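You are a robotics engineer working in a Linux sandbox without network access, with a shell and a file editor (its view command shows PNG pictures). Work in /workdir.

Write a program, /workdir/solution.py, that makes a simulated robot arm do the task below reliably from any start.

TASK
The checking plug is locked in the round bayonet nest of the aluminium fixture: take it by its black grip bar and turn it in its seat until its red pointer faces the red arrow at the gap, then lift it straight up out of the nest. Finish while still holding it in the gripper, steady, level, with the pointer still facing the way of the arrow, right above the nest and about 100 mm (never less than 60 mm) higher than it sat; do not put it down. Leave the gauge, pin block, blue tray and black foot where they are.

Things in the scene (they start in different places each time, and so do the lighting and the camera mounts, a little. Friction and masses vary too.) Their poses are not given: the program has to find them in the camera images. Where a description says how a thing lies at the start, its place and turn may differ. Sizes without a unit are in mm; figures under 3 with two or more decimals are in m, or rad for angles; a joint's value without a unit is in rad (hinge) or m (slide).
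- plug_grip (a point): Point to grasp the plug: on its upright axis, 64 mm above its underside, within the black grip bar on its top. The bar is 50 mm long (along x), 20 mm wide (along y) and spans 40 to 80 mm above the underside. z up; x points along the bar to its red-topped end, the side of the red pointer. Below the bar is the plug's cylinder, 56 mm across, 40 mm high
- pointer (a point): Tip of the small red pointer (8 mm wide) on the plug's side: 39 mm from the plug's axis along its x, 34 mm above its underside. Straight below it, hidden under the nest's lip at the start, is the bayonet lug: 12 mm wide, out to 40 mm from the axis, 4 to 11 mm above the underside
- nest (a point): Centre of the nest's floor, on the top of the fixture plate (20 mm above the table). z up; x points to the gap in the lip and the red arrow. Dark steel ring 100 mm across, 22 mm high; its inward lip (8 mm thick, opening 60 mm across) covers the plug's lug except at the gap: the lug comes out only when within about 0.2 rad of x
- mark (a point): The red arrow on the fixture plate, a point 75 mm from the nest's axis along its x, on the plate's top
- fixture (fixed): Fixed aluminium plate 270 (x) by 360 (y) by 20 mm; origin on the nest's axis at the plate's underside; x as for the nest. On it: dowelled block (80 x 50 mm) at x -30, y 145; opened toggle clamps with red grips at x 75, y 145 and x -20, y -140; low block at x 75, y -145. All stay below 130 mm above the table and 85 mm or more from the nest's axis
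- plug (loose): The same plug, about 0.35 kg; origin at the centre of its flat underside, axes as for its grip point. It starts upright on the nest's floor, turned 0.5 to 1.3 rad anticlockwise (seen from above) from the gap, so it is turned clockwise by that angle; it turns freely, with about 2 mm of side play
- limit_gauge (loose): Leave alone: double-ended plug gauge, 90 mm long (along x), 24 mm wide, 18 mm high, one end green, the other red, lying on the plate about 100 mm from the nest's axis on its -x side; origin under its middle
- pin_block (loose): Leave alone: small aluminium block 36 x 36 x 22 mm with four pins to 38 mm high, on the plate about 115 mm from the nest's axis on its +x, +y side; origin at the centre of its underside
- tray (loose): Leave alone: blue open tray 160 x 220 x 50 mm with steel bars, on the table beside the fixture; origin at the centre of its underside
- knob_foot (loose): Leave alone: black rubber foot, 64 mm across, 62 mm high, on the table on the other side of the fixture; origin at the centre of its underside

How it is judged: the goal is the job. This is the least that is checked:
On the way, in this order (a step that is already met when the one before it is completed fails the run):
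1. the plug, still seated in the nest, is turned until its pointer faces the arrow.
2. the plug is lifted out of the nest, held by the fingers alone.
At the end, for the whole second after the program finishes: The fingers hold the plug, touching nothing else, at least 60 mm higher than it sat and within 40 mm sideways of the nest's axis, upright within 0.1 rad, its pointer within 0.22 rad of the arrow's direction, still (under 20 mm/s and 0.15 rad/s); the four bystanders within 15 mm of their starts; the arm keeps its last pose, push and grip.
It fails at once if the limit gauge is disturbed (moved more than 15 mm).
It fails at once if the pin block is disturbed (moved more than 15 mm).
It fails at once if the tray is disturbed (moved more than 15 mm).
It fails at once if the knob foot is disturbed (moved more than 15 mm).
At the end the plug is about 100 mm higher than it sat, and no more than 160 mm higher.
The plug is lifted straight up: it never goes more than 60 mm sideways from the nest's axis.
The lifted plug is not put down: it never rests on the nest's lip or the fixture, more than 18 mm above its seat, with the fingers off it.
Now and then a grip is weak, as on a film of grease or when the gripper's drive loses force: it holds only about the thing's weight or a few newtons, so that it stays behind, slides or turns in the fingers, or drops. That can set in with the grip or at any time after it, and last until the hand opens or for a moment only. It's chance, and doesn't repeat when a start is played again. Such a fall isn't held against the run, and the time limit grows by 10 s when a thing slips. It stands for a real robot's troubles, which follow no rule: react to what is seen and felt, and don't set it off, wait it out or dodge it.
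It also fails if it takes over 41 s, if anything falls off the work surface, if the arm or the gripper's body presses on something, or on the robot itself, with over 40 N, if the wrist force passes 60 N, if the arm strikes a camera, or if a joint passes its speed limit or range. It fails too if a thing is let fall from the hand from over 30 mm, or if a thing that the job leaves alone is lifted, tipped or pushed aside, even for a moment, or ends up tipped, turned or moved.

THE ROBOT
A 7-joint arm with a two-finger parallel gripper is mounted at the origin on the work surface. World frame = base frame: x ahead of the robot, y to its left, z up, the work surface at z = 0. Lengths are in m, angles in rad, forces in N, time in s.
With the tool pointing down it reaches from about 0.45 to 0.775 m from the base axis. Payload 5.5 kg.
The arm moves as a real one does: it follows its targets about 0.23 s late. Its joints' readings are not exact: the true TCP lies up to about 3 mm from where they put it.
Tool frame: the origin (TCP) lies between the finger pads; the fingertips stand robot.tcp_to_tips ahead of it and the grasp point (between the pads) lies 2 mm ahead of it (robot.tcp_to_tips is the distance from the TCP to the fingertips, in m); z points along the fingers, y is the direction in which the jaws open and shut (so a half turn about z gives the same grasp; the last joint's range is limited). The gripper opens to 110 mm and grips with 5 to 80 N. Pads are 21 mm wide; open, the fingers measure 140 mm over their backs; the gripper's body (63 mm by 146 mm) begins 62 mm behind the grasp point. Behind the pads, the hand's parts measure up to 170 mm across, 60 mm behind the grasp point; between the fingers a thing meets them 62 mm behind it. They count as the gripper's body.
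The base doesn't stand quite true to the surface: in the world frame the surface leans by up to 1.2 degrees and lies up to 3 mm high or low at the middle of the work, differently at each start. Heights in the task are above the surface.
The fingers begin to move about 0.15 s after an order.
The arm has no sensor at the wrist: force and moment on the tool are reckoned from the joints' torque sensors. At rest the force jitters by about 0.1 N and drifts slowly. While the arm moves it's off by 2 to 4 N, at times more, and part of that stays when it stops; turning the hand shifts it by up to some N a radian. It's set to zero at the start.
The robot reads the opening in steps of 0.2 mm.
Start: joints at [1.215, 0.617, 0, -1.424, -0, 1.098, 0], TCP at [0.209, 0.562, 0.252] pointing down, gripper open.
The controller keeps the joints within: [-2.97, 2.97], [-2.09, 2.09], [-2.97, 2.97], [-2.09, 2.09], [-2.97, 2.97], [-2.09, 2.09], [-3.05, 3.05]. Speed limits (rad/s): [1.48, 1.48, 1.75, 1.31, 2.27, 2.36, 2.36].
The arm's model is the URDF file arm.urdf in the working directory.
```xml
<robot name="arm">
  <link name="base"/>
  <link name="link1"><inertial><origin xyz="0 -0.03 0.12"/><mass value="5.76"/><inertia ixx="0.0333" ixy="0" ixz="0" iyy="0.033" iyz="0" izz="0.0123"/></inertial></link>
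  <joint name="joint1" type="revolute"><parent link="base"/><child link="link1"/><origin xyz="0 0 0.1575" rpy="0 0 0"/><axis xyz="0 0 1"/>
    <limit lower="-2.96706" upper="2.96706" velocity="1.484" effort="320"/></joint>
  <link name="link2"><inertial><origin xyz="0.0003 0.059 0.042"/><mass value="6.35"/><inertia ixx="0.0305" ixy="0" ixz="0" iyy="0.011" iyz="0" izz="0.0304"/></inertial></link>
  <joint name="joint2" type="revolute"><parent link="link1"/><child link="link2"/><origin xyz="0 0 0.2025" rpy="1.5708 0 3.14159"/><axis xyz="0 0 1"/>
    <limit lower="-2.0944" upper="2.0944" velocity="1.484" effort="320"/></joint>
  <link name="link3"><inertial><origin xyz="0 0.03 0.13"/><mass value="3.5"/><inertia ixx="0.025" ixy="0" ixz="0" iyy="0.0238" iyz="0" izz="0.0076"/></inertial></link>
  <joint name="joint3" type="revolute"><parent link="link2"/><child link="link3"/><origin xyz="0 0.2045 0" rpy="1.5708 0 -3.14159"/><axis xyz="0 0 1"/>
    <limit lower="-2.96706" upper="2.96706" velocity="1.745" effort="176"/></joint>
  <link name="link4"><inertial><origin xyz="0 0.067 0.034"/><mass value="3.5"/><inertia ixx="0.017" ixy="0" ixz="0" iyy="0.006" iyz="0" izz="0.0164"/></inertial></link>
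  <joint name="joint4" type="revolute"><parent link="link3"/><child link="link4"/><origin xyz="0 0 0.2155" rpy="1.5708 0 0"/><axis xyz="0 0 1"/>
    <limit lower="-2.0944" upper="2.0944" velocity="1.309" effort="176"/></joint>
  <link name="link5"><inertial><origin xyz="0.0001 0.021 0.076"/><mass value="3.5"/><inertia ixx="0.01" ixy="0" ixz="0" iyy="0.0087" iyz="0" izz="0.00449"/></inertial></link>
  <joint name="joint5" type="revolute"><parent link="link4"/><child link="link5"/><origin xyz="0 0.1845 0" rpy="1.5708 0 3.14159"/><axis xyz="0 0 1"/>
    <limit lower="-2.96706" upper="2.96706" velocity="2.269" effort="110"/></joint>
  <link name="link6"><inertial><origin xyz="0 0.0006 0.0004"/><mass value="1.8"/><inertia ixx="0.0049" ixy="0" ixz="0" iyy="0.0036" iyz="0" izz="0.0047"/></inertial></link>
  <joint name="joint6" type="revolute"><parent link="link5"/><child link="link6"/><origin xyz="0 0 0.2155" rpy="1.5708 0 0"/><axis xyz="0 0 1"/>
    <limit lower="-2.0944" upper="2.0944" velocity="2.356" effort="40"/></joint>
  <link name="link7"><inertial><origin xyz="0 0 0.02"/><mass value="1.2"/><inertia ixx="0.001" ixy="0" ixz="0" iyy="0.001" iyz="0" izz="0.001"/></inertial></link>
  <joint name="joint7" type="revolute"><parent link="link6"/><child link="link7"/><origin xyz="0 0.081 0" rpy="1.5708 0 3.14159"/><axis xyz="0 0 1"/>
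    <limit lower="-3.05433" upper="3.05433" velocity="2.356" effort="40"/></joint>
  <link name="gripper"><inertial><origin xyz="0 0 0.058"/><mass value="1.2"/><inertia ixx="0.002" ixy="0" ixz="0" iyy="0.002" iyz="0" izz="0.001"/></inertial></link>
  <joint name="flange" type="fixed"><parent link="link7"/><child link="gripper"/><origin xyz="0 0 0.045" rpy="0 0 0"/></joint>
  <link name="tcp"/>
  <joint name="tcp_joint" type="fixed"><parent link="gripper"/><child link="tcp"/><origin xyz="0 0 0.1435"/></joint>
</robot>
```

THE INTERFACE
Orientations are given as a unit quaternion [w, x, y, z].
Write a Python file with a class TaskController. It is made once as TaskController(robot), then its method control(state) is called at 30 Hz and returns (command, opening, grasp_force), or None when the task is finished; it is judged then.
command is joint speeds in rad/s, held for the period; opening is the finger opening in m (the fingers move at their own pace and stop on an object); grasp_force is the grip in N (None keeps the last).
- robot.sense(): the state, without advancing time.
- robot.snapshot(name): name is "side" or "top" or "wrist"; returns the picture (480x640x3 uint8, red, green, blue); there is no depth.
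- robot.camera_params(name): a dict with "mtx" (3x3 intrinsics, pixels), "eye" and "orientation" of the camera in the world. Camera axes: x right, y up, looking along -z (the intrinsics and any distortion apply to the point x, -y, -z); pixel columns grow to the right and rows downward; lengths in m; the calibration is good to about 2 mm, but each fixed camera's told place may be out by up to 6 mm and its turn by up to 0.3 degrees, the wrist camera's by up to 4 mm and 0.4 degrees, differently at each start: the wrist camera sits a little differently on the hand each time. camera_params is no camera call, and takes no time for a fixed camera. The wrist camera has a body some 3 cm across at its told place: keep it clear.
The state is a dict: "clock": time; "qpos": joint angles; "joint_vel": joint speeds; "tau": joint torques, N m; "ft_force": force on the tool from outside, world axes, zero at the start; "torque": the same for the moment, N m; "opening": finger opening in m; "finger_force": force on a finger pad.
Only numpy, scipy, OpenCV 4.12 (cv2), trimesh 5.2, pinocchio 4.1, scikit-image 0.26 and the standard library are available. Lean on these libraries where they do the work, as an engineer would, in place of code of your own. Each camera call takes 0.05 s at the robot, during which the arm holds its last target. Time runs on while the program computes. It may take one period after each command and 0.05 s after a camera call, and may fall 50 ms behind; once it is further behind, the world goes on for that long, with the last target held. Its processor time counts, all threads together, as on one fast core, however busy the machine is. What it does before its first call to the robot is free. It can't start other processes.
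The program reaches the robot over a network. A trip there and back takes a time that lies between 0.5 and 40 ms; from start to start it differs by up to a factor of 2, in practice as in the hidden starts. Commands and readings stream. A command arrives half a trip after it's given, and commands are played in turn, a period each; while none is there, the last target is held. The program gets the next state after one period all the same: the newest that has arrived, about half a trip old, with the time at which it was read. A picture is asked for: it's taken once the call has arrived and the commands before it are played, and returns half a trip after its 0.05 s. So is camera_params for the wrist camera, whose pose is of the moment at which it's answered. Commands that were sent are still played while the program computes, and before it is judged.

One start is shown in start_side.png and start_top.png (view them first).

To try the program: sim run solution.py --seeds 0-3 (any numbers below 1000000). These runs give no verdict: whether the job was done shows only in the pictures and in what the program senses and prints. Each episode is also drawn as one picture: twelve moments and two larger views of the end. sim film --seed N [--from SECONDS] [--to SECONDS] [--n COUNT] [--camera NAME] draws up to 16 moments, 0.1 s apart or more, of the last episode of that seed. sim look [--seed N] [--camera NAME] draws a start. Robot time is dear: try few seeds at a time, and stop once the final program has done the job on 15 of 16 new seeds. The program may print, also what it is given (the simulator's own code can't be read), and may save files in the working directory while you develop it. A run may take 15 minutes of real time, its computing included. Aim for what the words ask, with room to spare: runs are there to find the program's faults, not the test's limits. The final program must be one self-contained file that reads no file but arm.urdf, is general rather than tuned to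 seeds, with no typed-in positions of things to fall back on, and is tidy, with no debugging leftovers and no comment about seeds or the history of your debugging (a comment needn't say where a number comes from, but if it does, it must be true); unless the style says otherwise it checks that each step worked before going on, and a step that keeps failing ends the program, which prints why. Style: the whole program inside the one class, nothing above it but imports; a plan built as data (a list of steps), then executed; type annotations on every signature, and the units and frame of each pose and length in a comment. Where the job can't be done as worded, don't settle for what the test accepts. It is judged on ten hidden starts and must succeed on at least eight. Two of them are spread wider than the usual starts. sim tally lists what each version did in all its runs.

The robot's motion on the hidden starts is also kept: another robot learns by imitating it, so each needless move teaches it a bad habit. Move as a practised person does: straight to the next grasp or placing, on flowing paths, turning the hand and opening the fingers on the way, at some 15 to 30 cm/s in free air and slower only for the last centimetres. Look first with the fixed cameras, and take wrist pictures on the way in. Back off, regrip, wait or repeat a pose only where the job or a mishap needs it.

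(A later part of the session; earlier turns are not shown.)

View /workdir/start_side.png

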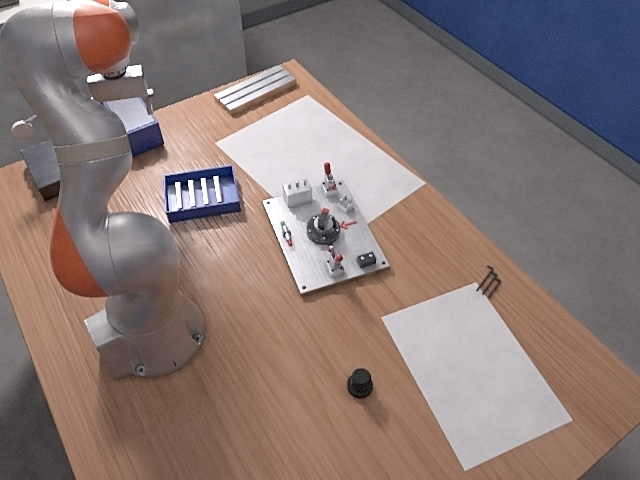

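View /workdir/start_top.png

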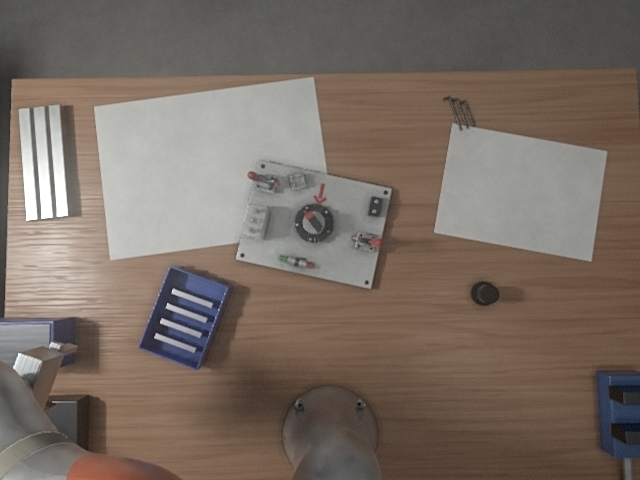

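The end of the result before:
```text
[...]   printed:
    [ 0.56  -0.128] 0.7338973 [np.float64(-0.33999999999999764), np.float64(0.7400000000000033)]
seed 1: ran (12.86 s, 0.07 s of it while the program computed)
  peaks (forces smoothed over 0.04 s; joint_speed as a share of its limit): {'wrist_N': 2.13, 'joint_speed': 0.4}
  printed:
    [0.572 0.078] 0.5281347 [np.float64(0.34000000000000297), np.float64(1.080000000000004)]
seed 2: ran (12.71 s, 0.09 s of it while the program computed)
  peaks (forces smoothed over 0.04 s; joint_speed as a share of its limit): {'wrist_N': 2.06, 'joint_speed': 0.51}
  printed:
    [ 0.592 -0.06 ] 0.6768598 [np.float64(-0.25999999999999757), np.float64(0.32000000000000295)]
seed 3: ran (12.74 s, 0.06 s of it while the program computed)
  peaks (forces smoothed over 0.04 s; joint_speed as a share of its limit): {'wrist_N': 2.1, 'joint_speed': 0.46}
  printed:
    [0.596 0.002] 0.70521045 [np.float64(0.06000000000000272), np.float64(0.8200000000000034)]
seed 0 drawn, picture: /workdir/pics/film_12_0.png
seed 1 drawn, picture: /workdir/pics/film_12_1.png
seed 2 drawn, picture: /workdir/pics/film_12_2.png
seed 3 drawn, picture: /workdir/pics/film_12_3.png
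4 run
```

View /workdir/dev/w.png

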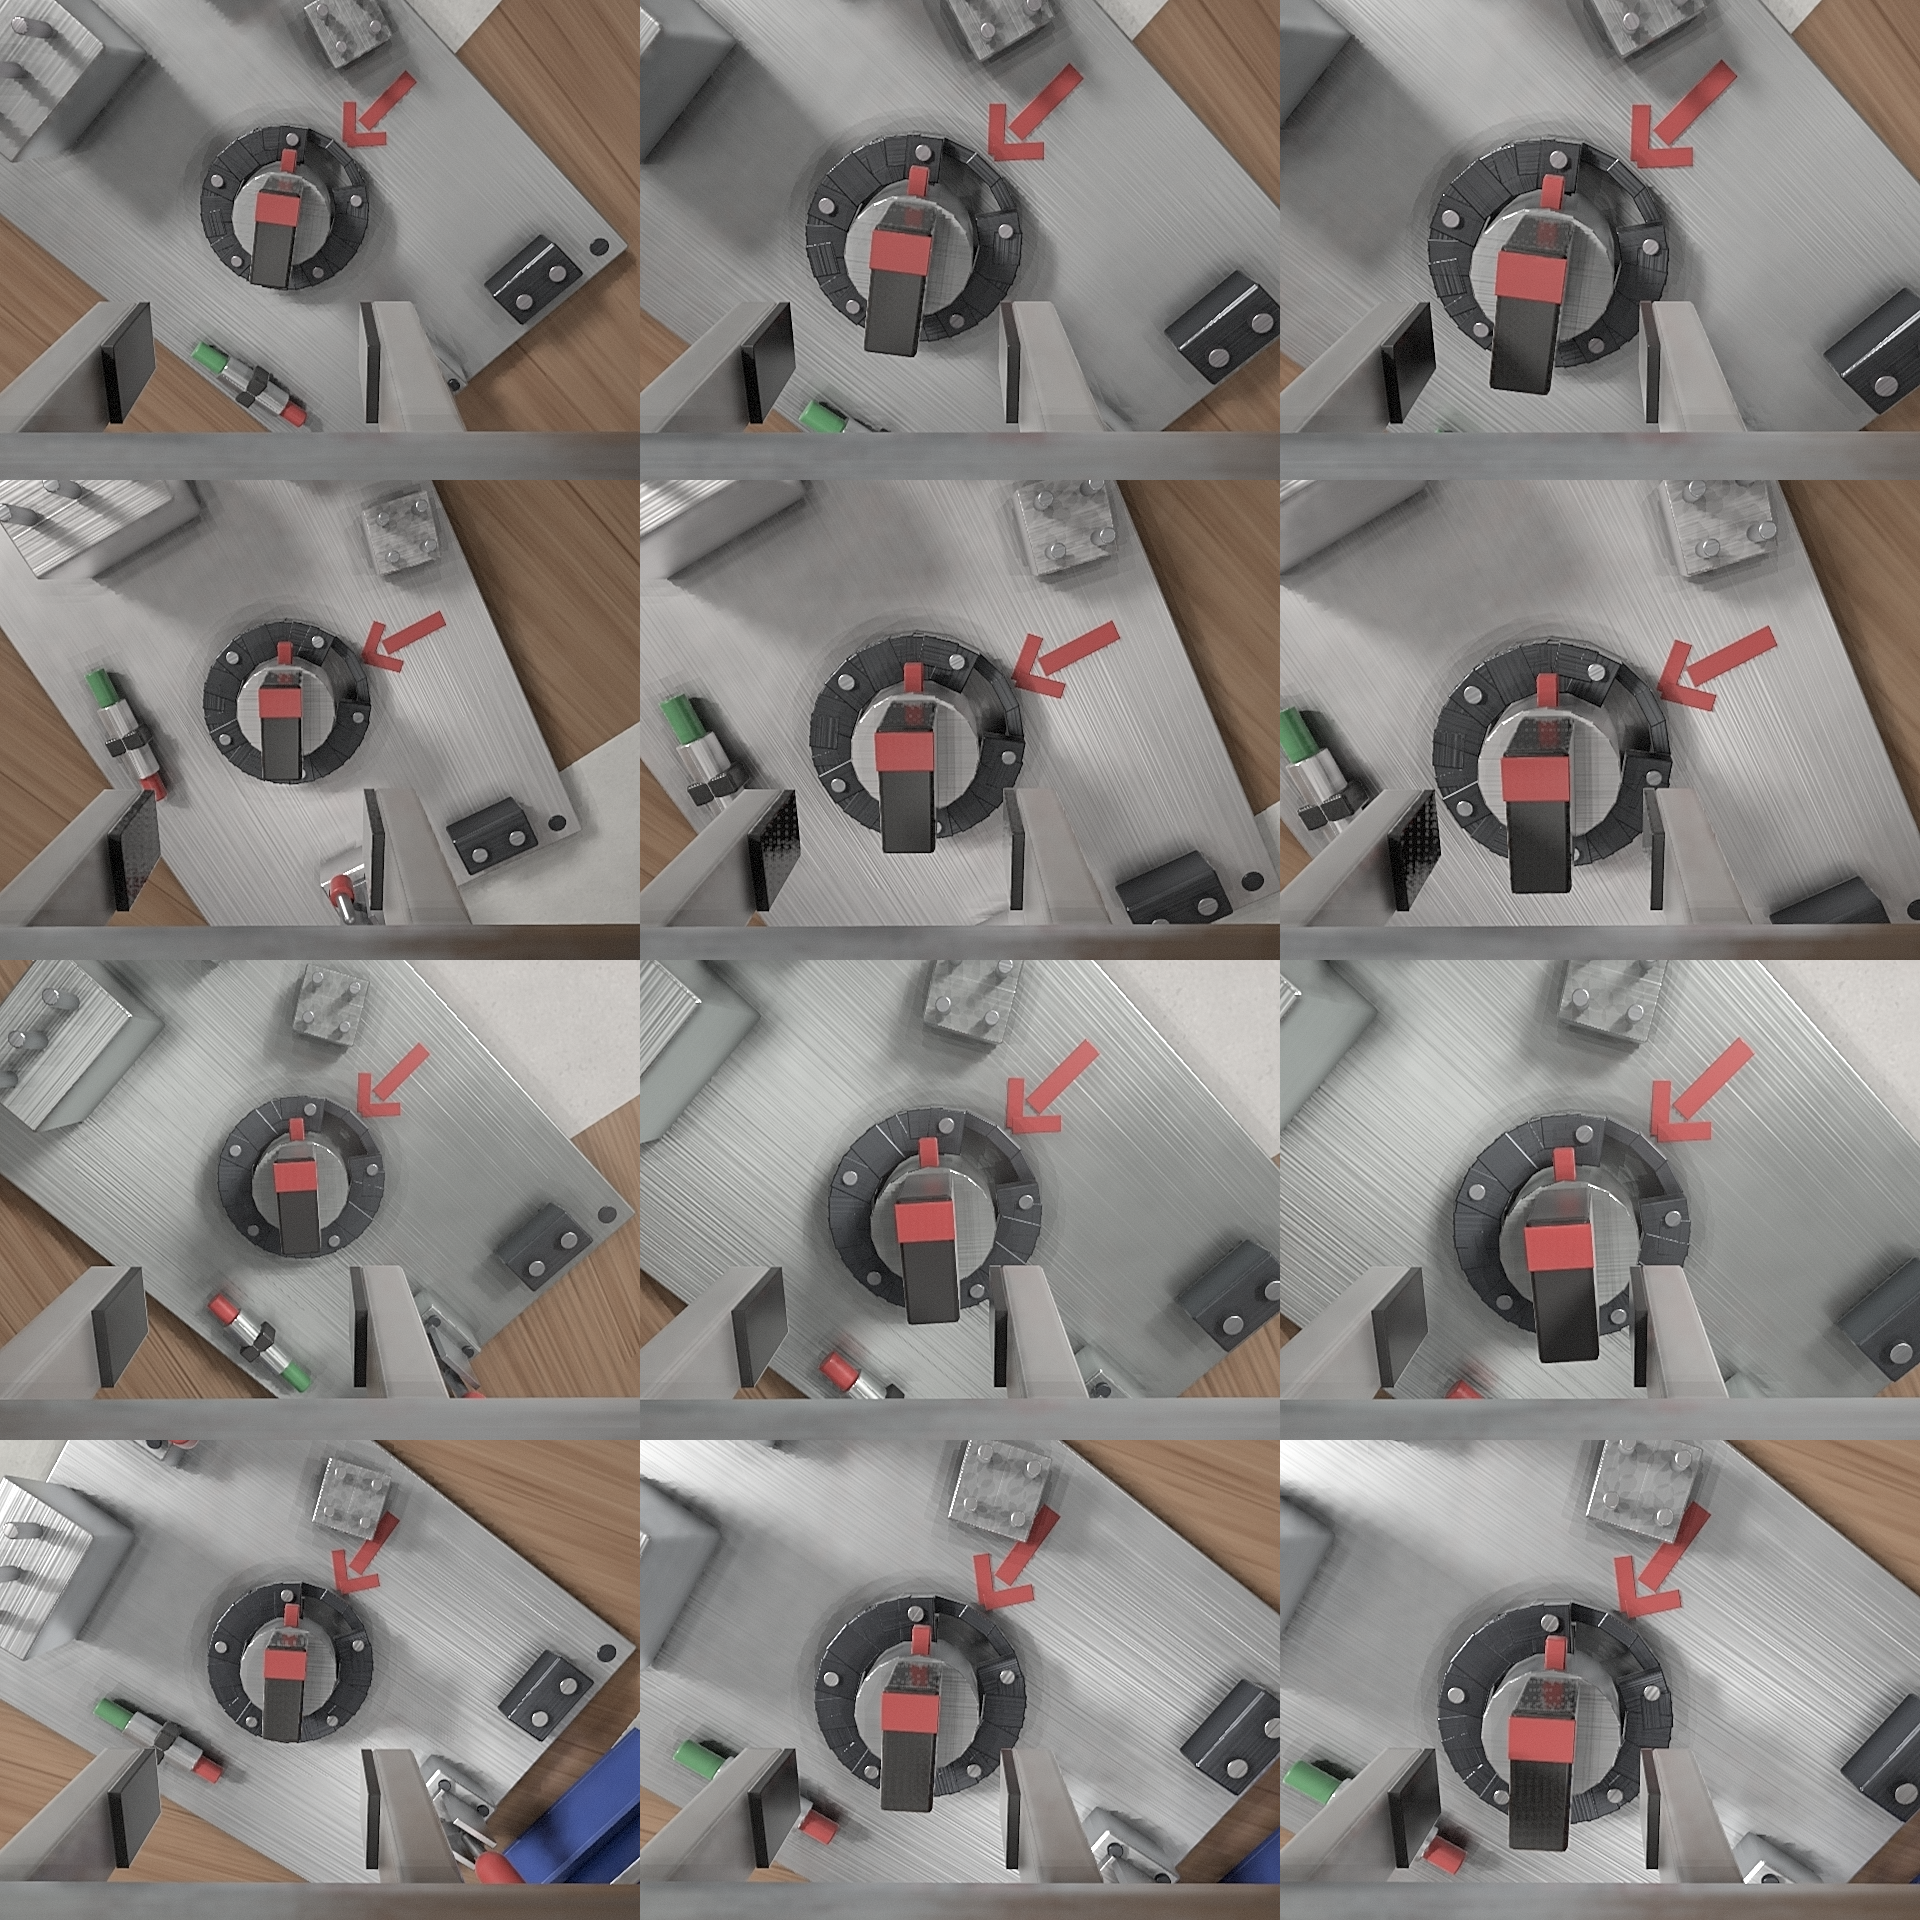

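```bash
cd /workdir; python3 - <<'E'
import pickle,cv2,numpy as np, pinocchio as pin
np.set_printoptions(precision=4,suppress=True,linewidth=160)
D=[pickle.load(open(f'dev/app{k}.pkl','rb')) for k in range(4)]
z=lambda a,f:cv2.resize(a,None,fx=f,fy=f,interpolation=cv2.INTER_CUBIC)
cv2.imwrite('dev/w.png',np.vstack([z(D[0][0][4][0][130:450,70:470],4)])[...,::-1])
cv2.imwrite('dev/w2.png',np.vstack([np.hstack([z(d[0][0][0][280:450,0:110],3),z(d[0][0][0][280:450,420:530],3),z(d[0][1][0][280:450,70:180],3),z(d[0][1][0][280:450,330:440],3),z(d[0][5][0][280:450,330:440],3)]) for d in D])[...,::-1])
m=pin.buildModelFromUrdf('arm.urdf');da=m.createData()
def fk(q): pin.framesForwardKinematics(m,da,q);return da.oMf[m.getFrameId('tcp')].copy()
for d in D:
    print(d[2:])
    for im,c,st,t0,t1,x in d[0]:
        T=fk(st['qpos']);print(t0,st['clock'],t1,st['opening'],T.translation-x[:3],T.rotation.T@(c['eye']-T.translation),st['ft_force'],st['torque'])
L=D[0][1]
for st,q in L[:125:3]+L[-55:]: print(round(st['clock'],3),fk(q).translation,fk(st['qpos']).translation,st['ft_force'],st['opening'])
E
```

View /workdir/dev/w.png

View /workdir/dev/w2.png

```text
(array([0.596, 0.002]), np.float64(0.06000000000000272), np.float64(0.8200000000000034))
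0.0 0.0667 0.0833 0.110446 [0. 0. 0.] [-0.0665 -0.019  -0.1236] [-0.0052 -0.0277  0.0424] [-0.0085  0.0052  0.0009]
4.5167 4.6 4.6167 0.060053 [ 0. -0.  0.] [-0.0665 -0.019  -0.1236] [-1.5506 -0.311  -1.6315] [ 0.0248  0.0454 -0.0276]
5.9167 5.9917 6.0167 0.060053 [-0. -0.  0.] [-0.0665 -0.019  -0.1236] [ 1.371  -1.0742 -0.2114] [-0.0529 -0.0932  0.0706]
7.3167 7.4 7.4167 0.060053 [ 0. -0.  0.] [-0.0665 -0.0191 -0.1236] [-0.6821 -1.2579  0.616 ] [-0.0864  0.0586  0.027 ]
8.7167 8.7917 8.8167 0.060053 [-0.  0.  0.] [-0.0665 -0.0191 -0.1236] [ 0.0064 -1.5225 -0.7024] [-0.0774 -0.0273  0.0466]
10.25 10.325 10.35 0.060053 [ 0.0005 -0.0374 -0.    ] [-0.0703 -0.0155 -0.1236] [-0.4461 -2.4696 -1.9174] [-0.0925 -0.0459  0.0655]
(array([ 0.56 , -0.128]), np.float64(-0.33999999999999764), np.float64(0.7400000000000033))
0.0 0.0667 0.0833 0.110446 [0. 0. 0.] [-0.0665 -0.019  -0.1236] [ 0.0117  0.0252 -0.055 ] [ 0.002  -0.0102  0.0033]
4.525 4.6 4.625 0.060053 [-0.  0.  0.] [-0.0665 -0.0191 -0.1236] [ 0.6786  0.6214 -0.7112] [ 0.1271 -0.1011  0.0372]
5.925 6.0083 6.025 0.060053 [-0. -0.  0.] [-0.0665 -0.019  -0.1236] [ 2.551  -1.3661  0.4875] [-0.2584 -0.4512  0.083 ]
7.325 7.4 7.4167 0.060053 [-0.  0.  0.] [-0.0665 -0.0191 -0.1236] [ 1.6325 -0.0298  0.4711] [-0.0185 -0.2876  0.0699]
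8.7167 8.7917 8.8167 0.060053 [-0. -0.  0.] [-0.0665 -0.019  -0.1236] [ 2.3311 -1.1217  1.6098] [-0.2549 -0.4317  0.077 ]
10.25 10.325 10.35 0.060053 [ 0.0005 -0.0373 -0.    ] [-0.07   -0.0152 -0.1236] [ 2.6702 -2.4701  0.2347] [-0.405  -0.4508  0.065 ]
(array([0.572, 0.078]), np.float64(0.34000000000000297), np.float64(1.080000000000004))
0.0 0.0667 0.1 0.110446 [0. 0. 0.] [-0.0665 -0.019  -0.1236] [ 0.0016  0.0148 -0.0092] [ 0.0051 -0.0079  0.0106]
4.5583 4.6417 4.6667 0.060053 [ 0.  0. -0.] [-0.0665 -0.019  -0.1236] [-0.7497  2.8925 -0.8399] [ 0.1236 -0.0245 -0.2228]
5.9667 6.05 6.0833 0.060053 [0. 0. 0.] [-0.0665 -0.0191 -0.1236] [-1.0172  0.1555  2.1641] [-0.1278  0.1518 -0.0662]
7.3833 7.4667 7.5 0.060053 [0. 0. 0.] [-0.0665 -0.019  -0.1236] [0.6684 0.5629 1.6372] [-0.0792  0.0758  0.0091]
8.8 8.8833 8.9167 0.060053 [0. 0. 0.] [-0.0665 -0.0191 -0.1236] [-0.5988  0.386   2.1748] [-0.1142  0.1469 -0.0652]
10.35 10.4333 10.4583 0.060053 [ 0.0005 -0.0374 -0.    ] [-0.0726 -0.0158 -0.1236] [ 0.1224 -0.5789  0.6069] [-0.0559  0.0228  0.0265]
(array([ 0.592, -0.06 ]), np.float64(-0.25999999999999757), np.float64(0.32000000000000295))
0.0 0.0583 0.0833 0.110446 [0. 0. 0.] [-0.0665 -0.019  -0.1236] [-0.0059 -0.0773  0.0108] [-0.0138  0.0012  0.0043]
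4.5417 4.6167 4.6333 0.060053 [ 0. -0.  0.] [-0.0665 -0.019  -0.1236] [-0.681  -1.1     1.3383] [0.1356 0.0032 0.078 ]
5.9333 6.0 6.025 0.060053 [ 0. -0.  0.] [-0.0665 -0.019  -0.1236] [-2.0772 -1.2172  2.4192] [ 0.2284 -0.0495  0.1657]
7.325 7.3917 7.4167 0.060053 [ 0. -0.  0.] [-0.0665 -0.019  -0.1236] [-1.0117 -1.243   1.4524] [ 0.1726 -0.0193  0.0957]
8.7167 8.7833 8.8 0.060053 [-0. -0.  0.] [-0.0665 -0.0191 -0.1236] [-1.0489 -1.7     1.1925] [ 0.1651 -0.0243  0.1148]
10.2333 10.3083 10.325 0.060053 [ 0.0005 -0.0356 -0.    ] [-0.0676 -0.0157 -0.1236] [ 0.0452 -3.374  -0.7455] [ 0.0622 -0.0229  0.0636]
0.0 [0.2091 0.5622 0.2515] [0.209  0.5624 0.2515] [0. 0. 0.] 0.110446
0.317 [0.2112 0.5592 0.2513] [0.209  0.5624 0.2515] [-0.0701  0.0329  0.0553] 0.110446
0.417 [0.2157 0.5528 0.251 ] [0.2092 0.5622 0.2515] [-0.4654  0.6519  0.0317] 0.107548
0.517 [0.2223 0.5432 0.2504] [0.2103 0.5605 0.2514] [-1.2786  0.2236  0.0011] 0.075348
0.617 [0.2309 0.5307 0.2497] [0.2132 0.5563 0.2511] [-1.6598  0.1473 -0.393 ] 0.061824000000000004
0.717 [0.2413 0.5156 0.2489] [0.2182 0.5492 0.2508] [-0.9564 -0.0801 -1.8141] 0.060214000000000004
0.817 [0.2535 0.498  0.2479] [0.2252 0.5392 0.2502] [-1.0696  1.3612 -1.7874] 0.060053
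0.917 [0.2671 0.4783 0.2468] [0.2342 0.5265 0.2495] [-1.3992  1.0111 -2.3648] 0.060053
1.017 [0.282  0.4567 0.2456] [0.245  0.5112 0.2487] [-1.1595  0.6614 -2.3293] 0.060053
1.117 [0.2981 0.4334 0.2443] [0.2575 0.4935 0.2477] [ 0.0394  1.2158 -1.5096] 0.060053
1.217 [0.3151 0.4087 0.2429] [0.2713 0.4737 0.2466] [-1.6685 -0.1174 -1.5218] 0.060053
1.317 [0.333  0.3829 0.2414] [0.2865 0.452  0.2454] [-0.8898  1.1285 -1.2787] 0.060053
1.417 [0.3514 0.3561 0.2399] [0.3028 0.4287 0.244 ] [-0.633   1.0293 -2.1843] 0.060053
1.517 [0.3704 0.3287 0.2384] [0.32   0.4041 0.2426] [-1.0752 -1.0343 -1.249 ] 0.060053
1.617 [0.3896 0.3009 0.2368] [0.338  0.3783 0.2412] [-2.0093  0.3458 -1.7669] 0.060053
1.717 [0.4089 0.2729 0.2352] [0.3565 0.3517 0.2397] [-1.7535  0.3994 -0.7008] 0.060053
1.817 [0.4282 0.2449 0.2337] [0.3754 0.3244 0.2381] [-0.5249 -0.7582 -1.7807] 0.060053
1.917 [0.4473 0.2173 0.2321] [0.3946 0.2969 0.2366] [-0.8943 -0.2825 -1.8772] 0.060053
2.017 [0.4659 0.1903 0.2306] [0.4137 0.2691 0.235 ] [-0.8359  0.6218 -1.6737] 0.060053
2.117 [0.484  0.1642 0.2291] [0.4328 0.2415 0.2334] [-1.1977 -1.1781 -1.295 ] 0.060053
2.217 [0.5014 0.1391 0.2277] [0.4516 0.2142 0.2319] [-0.9858  1.7412 -1.5248] 0.060053
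2.317 [0.5178 0.1153 0.2264] [0.4699 0.1876 0.2304] [-0.7429 -0.9903 -1.7926] 0.060053
2.417 [0.5331 0.0931 0.2251] [0.4876 0.1617 0.229 ] [-0.1272 -0.4529 -1.4621] 0.060053
2.517 [0.5472 0.0727 0.224 ] [0.5046 0.137  0.2276] [-0.5223 -0.1023 -0.8906] 0.060053
2.617 [0.5598 0.0544 0.2229] [0.5206 0.1136 0.2263] [-1.6782  0.3845 -1.3903] 0.060053
2.717 [0.5708 0.0385 0.222 ] [0.5355 0.0917 0.2251] [-0.1682 -0.3667 -2.0595] 0.060053
2.817 [0.5801 0.0251 0.2213] [0.5491 0.0717 0.224 ] [ 0.411  -1.5887 -1.536 ] 0.060053
2.917 [0.5874 0.0145 0.2207] [0.5612 0.0538 0.223 ] [-0.554  -0.4609 -1.8058] 0.060053
3.017 [0.5925 0.007  0.2203] [0.5717 0.0383 0.2221] [ 0.6439 -0.8354 -2.4524] 0.060053
3.117 [0.5954 0.0028 0.22  ] [0.5804 0.0254 0.2214] [ 0.5591 -1.3987 -1.3116] 0.060053
3.217 [0.596 0.002 0.22 ] [0.5871 0.0154 0.2208] [ 0.4431 -1.6914 -0.8789] 0.060053
3.317 [0.596 0.002 0.22 ] [0.5917 0.0085 0.2204] [-0.817  -1.7185 -1.3099] 0.060053
3.417 [0.596 0.002 0.22 ] [0.5941 0.0048 0.2201] [-1.2057 -1.2109 -1.7187] 0.060053
3.517 [0.596 0.002 0.22 ] [0.5952 0.0031 0.22  ] [-0.6984 -0.8739 -1.4368] 0.060053
3.617 [0.596 0.002 0.22 ] [0.5957 0.0025 0.22  ] [-1.1127 -0.4802 -1.6411] 0.060053
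3.717 [0.596 0.002 0.22 ] [0.5959 0.0022 0.22  ] [-1.5546 -0.5868 -1.747 ] 0.060053
3.817 [0.596 0.002 0.22 ] [0.596  0.0021 0.22  ] [-1.4217 -0.3759 -1.6582] 0.060053
3.917 [0.596 0.002 0.22 ] [0.596 0.002 0.22 ] [-1.5291 -0.2643 -1.6802] 0.060053
4.017 [0.596 0.002 0.22 ] [0.596 0.002 0.22 ] [-1.4345 -0.2154 -1.7013] 0.060053
4.117 [0.596 0.002 0.22 ] [0.596 0.002 0.22 ] [-1.5272 -0.2487 -1.647 ] 0.060053
4.217 [0.596 0.002 0.22 ] [0.596 0.002 0.22 ] [-1.5014 -0.2367 -1.6998] 0.060053
4.317 [0.596 0.002 0.22 ] [0.596 0.002 0.22 ] [-1.5016 -0.2461 -1.6856] 0.060053
9.483 [0.596  0.002  0.1968] [0.5962 0.002  0.1653] [-0.0501 -1.673  -2.2591] 0.060053
9.517 [0.596  0.002  0.1985] [0.5962 0.002  0.1696] [ 0.5189 -1.3058 -1.8664] 0.060053
9.55 [0.596  0.002  0.1996] [0.5962 0.002  0.1737] [ 0.559  -1.1941 -1.6986] 0.060053
9.583 [0.596 0.002 0.2  ] [0.5962 0.002  0.1777] [-0.3543 -0.7988 -2.1445] 0.060053
9.617 [0.596  0.0025 0.2   ] [0.5962 0.002  0.1814] [ 0.1568 -1.3305 -1.7792] 0.060053
9.65 [0.596  0.0039 0.2   ] [0.5962 0.002  0.1849] [ 0.2508 -1.0312 -2.4344] 0.060053
9.683 [0.596  0.0062 0.2   ] [0.5962 0.002  0.188 ] [ 0.172  -0.7627 -1.9382] 0.060053
9.717 [0.596  0.0093 0.2   ] [0.5962 0.002  0.1907] [ 0.2318 -1.4266 -1.0695] 0.060053
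9.75 [0.596  0.0131 0.2   ] [0.5962 0.0021 0.1929] [ 0.3891 -1.707  -1.2988] 0.060053
9.783 [0.596  0.0176 0.2   ] [0.5962 0.0022 0.1946] [ 0.2699 -1.5914 -1.8815] 0.060053
9.817 [0.596  0.0227 0.2   ] [0.5962 0.0026 0.1959] [ 0.4265 -1.9626 -1.9473] 0.060053
9.85 [0.596  0.0283 0.2   ] [0.5961 0.0033 0.197 ] [-0.003  -2.4283 -2.2715] 0.060053
9.883 [0.596  0.0344 0.2   ] [0.5961 0.0045 0.1978] [ 0.2569 -3.0314 -1.6244] 0.060053
9.917 [0.596  0.0409 0.2   ] [0.5961 0.0063 0.1983] [-0.213  -3.3761 -1.6324] 0.060053
9.95 [0.596  0.0477 0.2   ] [0.5961 0.0086 0.1988] [ 0.468  -3.3582 -0.358 ] 0.060053
9.983 [0.596  0.0548 0.2   ] [0.5961 0.0116 0.1991] [ 0.1456 -3.6844 -0.715 ] 0.060053
10.017 [0.596  0.0621 0.2   ] [0.5961 0.0151 0.1993] [ 0.3644 -2.9352 -0.3801] 0.060053
10.05 [0.596  0.0695 0.2   ] [0.5962 0.0192 0.1995] [-0.0182 -2.9059 -1.5021] 0.060053
10.083 [0.596 0.077 0.2  ] [0.5962 0.0238 0.1996] [ 0.0088 -2.9583 -2.0999] 0.060053
10.117 [0.596  0.0845 0.2   ] [0.5962 0.0289 0.1997] [-0.094  -3.3813 -1.2684] 0.060053
10.15 [0.596  0.0919 0.2   ] [0.5963 0.0345 0.1998] [ 0.0088 -4.091  -0.6187] 0.060053
10.183 [0.596  0.0992 0.2   ] [0.5963 0.0405 0.1999] [ 0.4422 -3.758  -1.1722] 0.060053
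10.217 [0.596  0.1063 0.2   ] [0.5964 0.0468 0.1999] [-0.0303 -3.8692 -2.0656] 0.060053
10.25 [0.596  0.1131 0.2   ] [0.5964 0.0534 0.1999] [-0.0795 -4.4591 -2.0125] 0.060053
10.383 [0.596  0.1196 0.2   ] [0.5965 0.0809 0.2   ] [-0.1311 -0.339  -3.0302] 0.060053
10.417 [0.596  0.1257 0.2   ] [0.5965 0.0867 0.2   ] [-1.2272  0.7275 -2.3314] 0.060053
10.45 [0.596  0.1313 0.2   ] [0.5964 0.0915 0.2   ] [-1.6711 -0.161  -1.2364] 0.060053
10.483 [0.596  0.1364 0.2   ] [0.5963 0.0955 0.2   ] [-1.1572 -2.5197 -1.2354] 0.060053
10.517 [0.596  0.1409 0.2   ] [0.5963 0.0995 0.2   ] [-0.5645 -2.7812 -0.7818] 0.060053
10.55 [0.596  0.1447 0.2   ] [0.5963 0.1039 0.2   ] [ 0.2321 -2.6455 -1.7951] 0.060053
10.583 [0.596  0.1478 0.2   ] [0.5963 0.1086 0.2   ] [-0.003  -1.765  -1.7185] 0.060053
10.617 [0.596  0.1501 0.2   ] [0.5963 0.1135 0.2   ] [ 0.2474 -2.6938 -1.5731] 0.060053
10.65 [0.596  0.1515 0.2   ] [0.5963 0.1185 0.2   ] [ 0.084  -2.2707 -2.8108] 0.060053
10.683 [0.596 0.152 0.2  ] [0.5963 0.1234 0.2   ] [ 0.3473 -2.5389 -2.6297] 0.060053
10.717 [0.596 0.152 0.2  ] [0.5963 0.1281 0.2   ] [ 0.8718 -2.1051 -2.2827] 0.060053
10.75 [0.596 0.152 0.2  ] [0.5963 0.1325 0.2   ] [ 1.1009 -2.2164 -2.0748] 0.060053
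10.783 [0.596 0.152 0.2  ] [0.5962 0.1365 0.2   ] [ 0.063  -1.5444 -1.3127] 0.060053
10.817 [0.596 0.152 0.2  ] [0.5962 0.1399 0.2   ] [-0.039  -1.2572 -1.1155] 0.060053
10.85 [0.596 0.152 0.2  ] [0.5961 0.1428 0.2   ] [-0.186  -0.7324 -0.5853] 0.060053
10.883 [0.596 0.152 0.2  ] [0.5961 0.1451 0.2   ] [-0.0818 -1.3083 -0.5209] 0.060053
10.917 [0.596 0.152 0.2  ] [0.5961 0.1468 0.2   ] [-0.3011 -1.4444 -0.5276] 0.060053
10.95 [0.596 0.152 0.2  ] [0.5961 0.1481 0.2   ] [-0.1716 -1.244  -1.1099] 0.060053
10.983 [0.596 0.152 0.2  ] [0.596  0.1491 0.2   ] [ 0.0656 -1.4532 -1.1586] 0.060053
11.017 [0.596 0.152 0.2  ] [0.596  0.1499 0.2   ] [ 0.406  -1.8754 -1.1753] 0.060053
11.05 [0.596 0.152 0.2  ] [0.596  0.1504 0.2   ] [ 0.0619 -2.123  -1.1507] 0.060053
11.083 [0.596 0.152 0.2  ] [0.596  0.1508 0.2   ] [ 0.4243 -2.0242 -1.3542] 0.060053
11.117 [0.596 0.152 0.2  ] [0.596  0.1511 0.2   ] [ 0.4313 -2.1704 -1.2535] 0.060053
11.15 [0.596 0.152 0.2  ] [0.596  0.1514 0.2   ] [ 0.4366 -2.4741 -1.2498] 0.060053
11.183 [0.596 0.152 0.2  ] [0.596  0.1515 0.2   ] [ 0.4421 -2.2091 -1.1856] 0.060053
11.217 [0.596 0.152 0.2  ] [0.596  0.1517 0.2   ] [ 0.3355 -2.4841 -1.1904] 0.060053
11.25 [0.596 0.152 0.2  ] [0.596  0.1517 0.2   ] [ 0.2086 -2.3745 -1.3102] 0.060053
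11.283 [0.596 0.152 0.2  ] [0.596  0.1518 0.2   ] [ 0.2256 -2.4754 -1.4587] 0.060053
11.317 [0.596 0.152 0.2  ] [0.596  0.1519 0.2   ] [ 0.1691 -2.5228 -1.5539] 0.060053
11.35 [0.596 0.152 0.2  ] [0.596  0.1519 0.2   ] [ 0.2106 -2.364  -1.5335] 0.060053
11.383 [0.596 0.152 0.2  ] [0.596  0.1519 0.2   ] [ 0.201  -2.4113 -1.417 ] 0.060053
```

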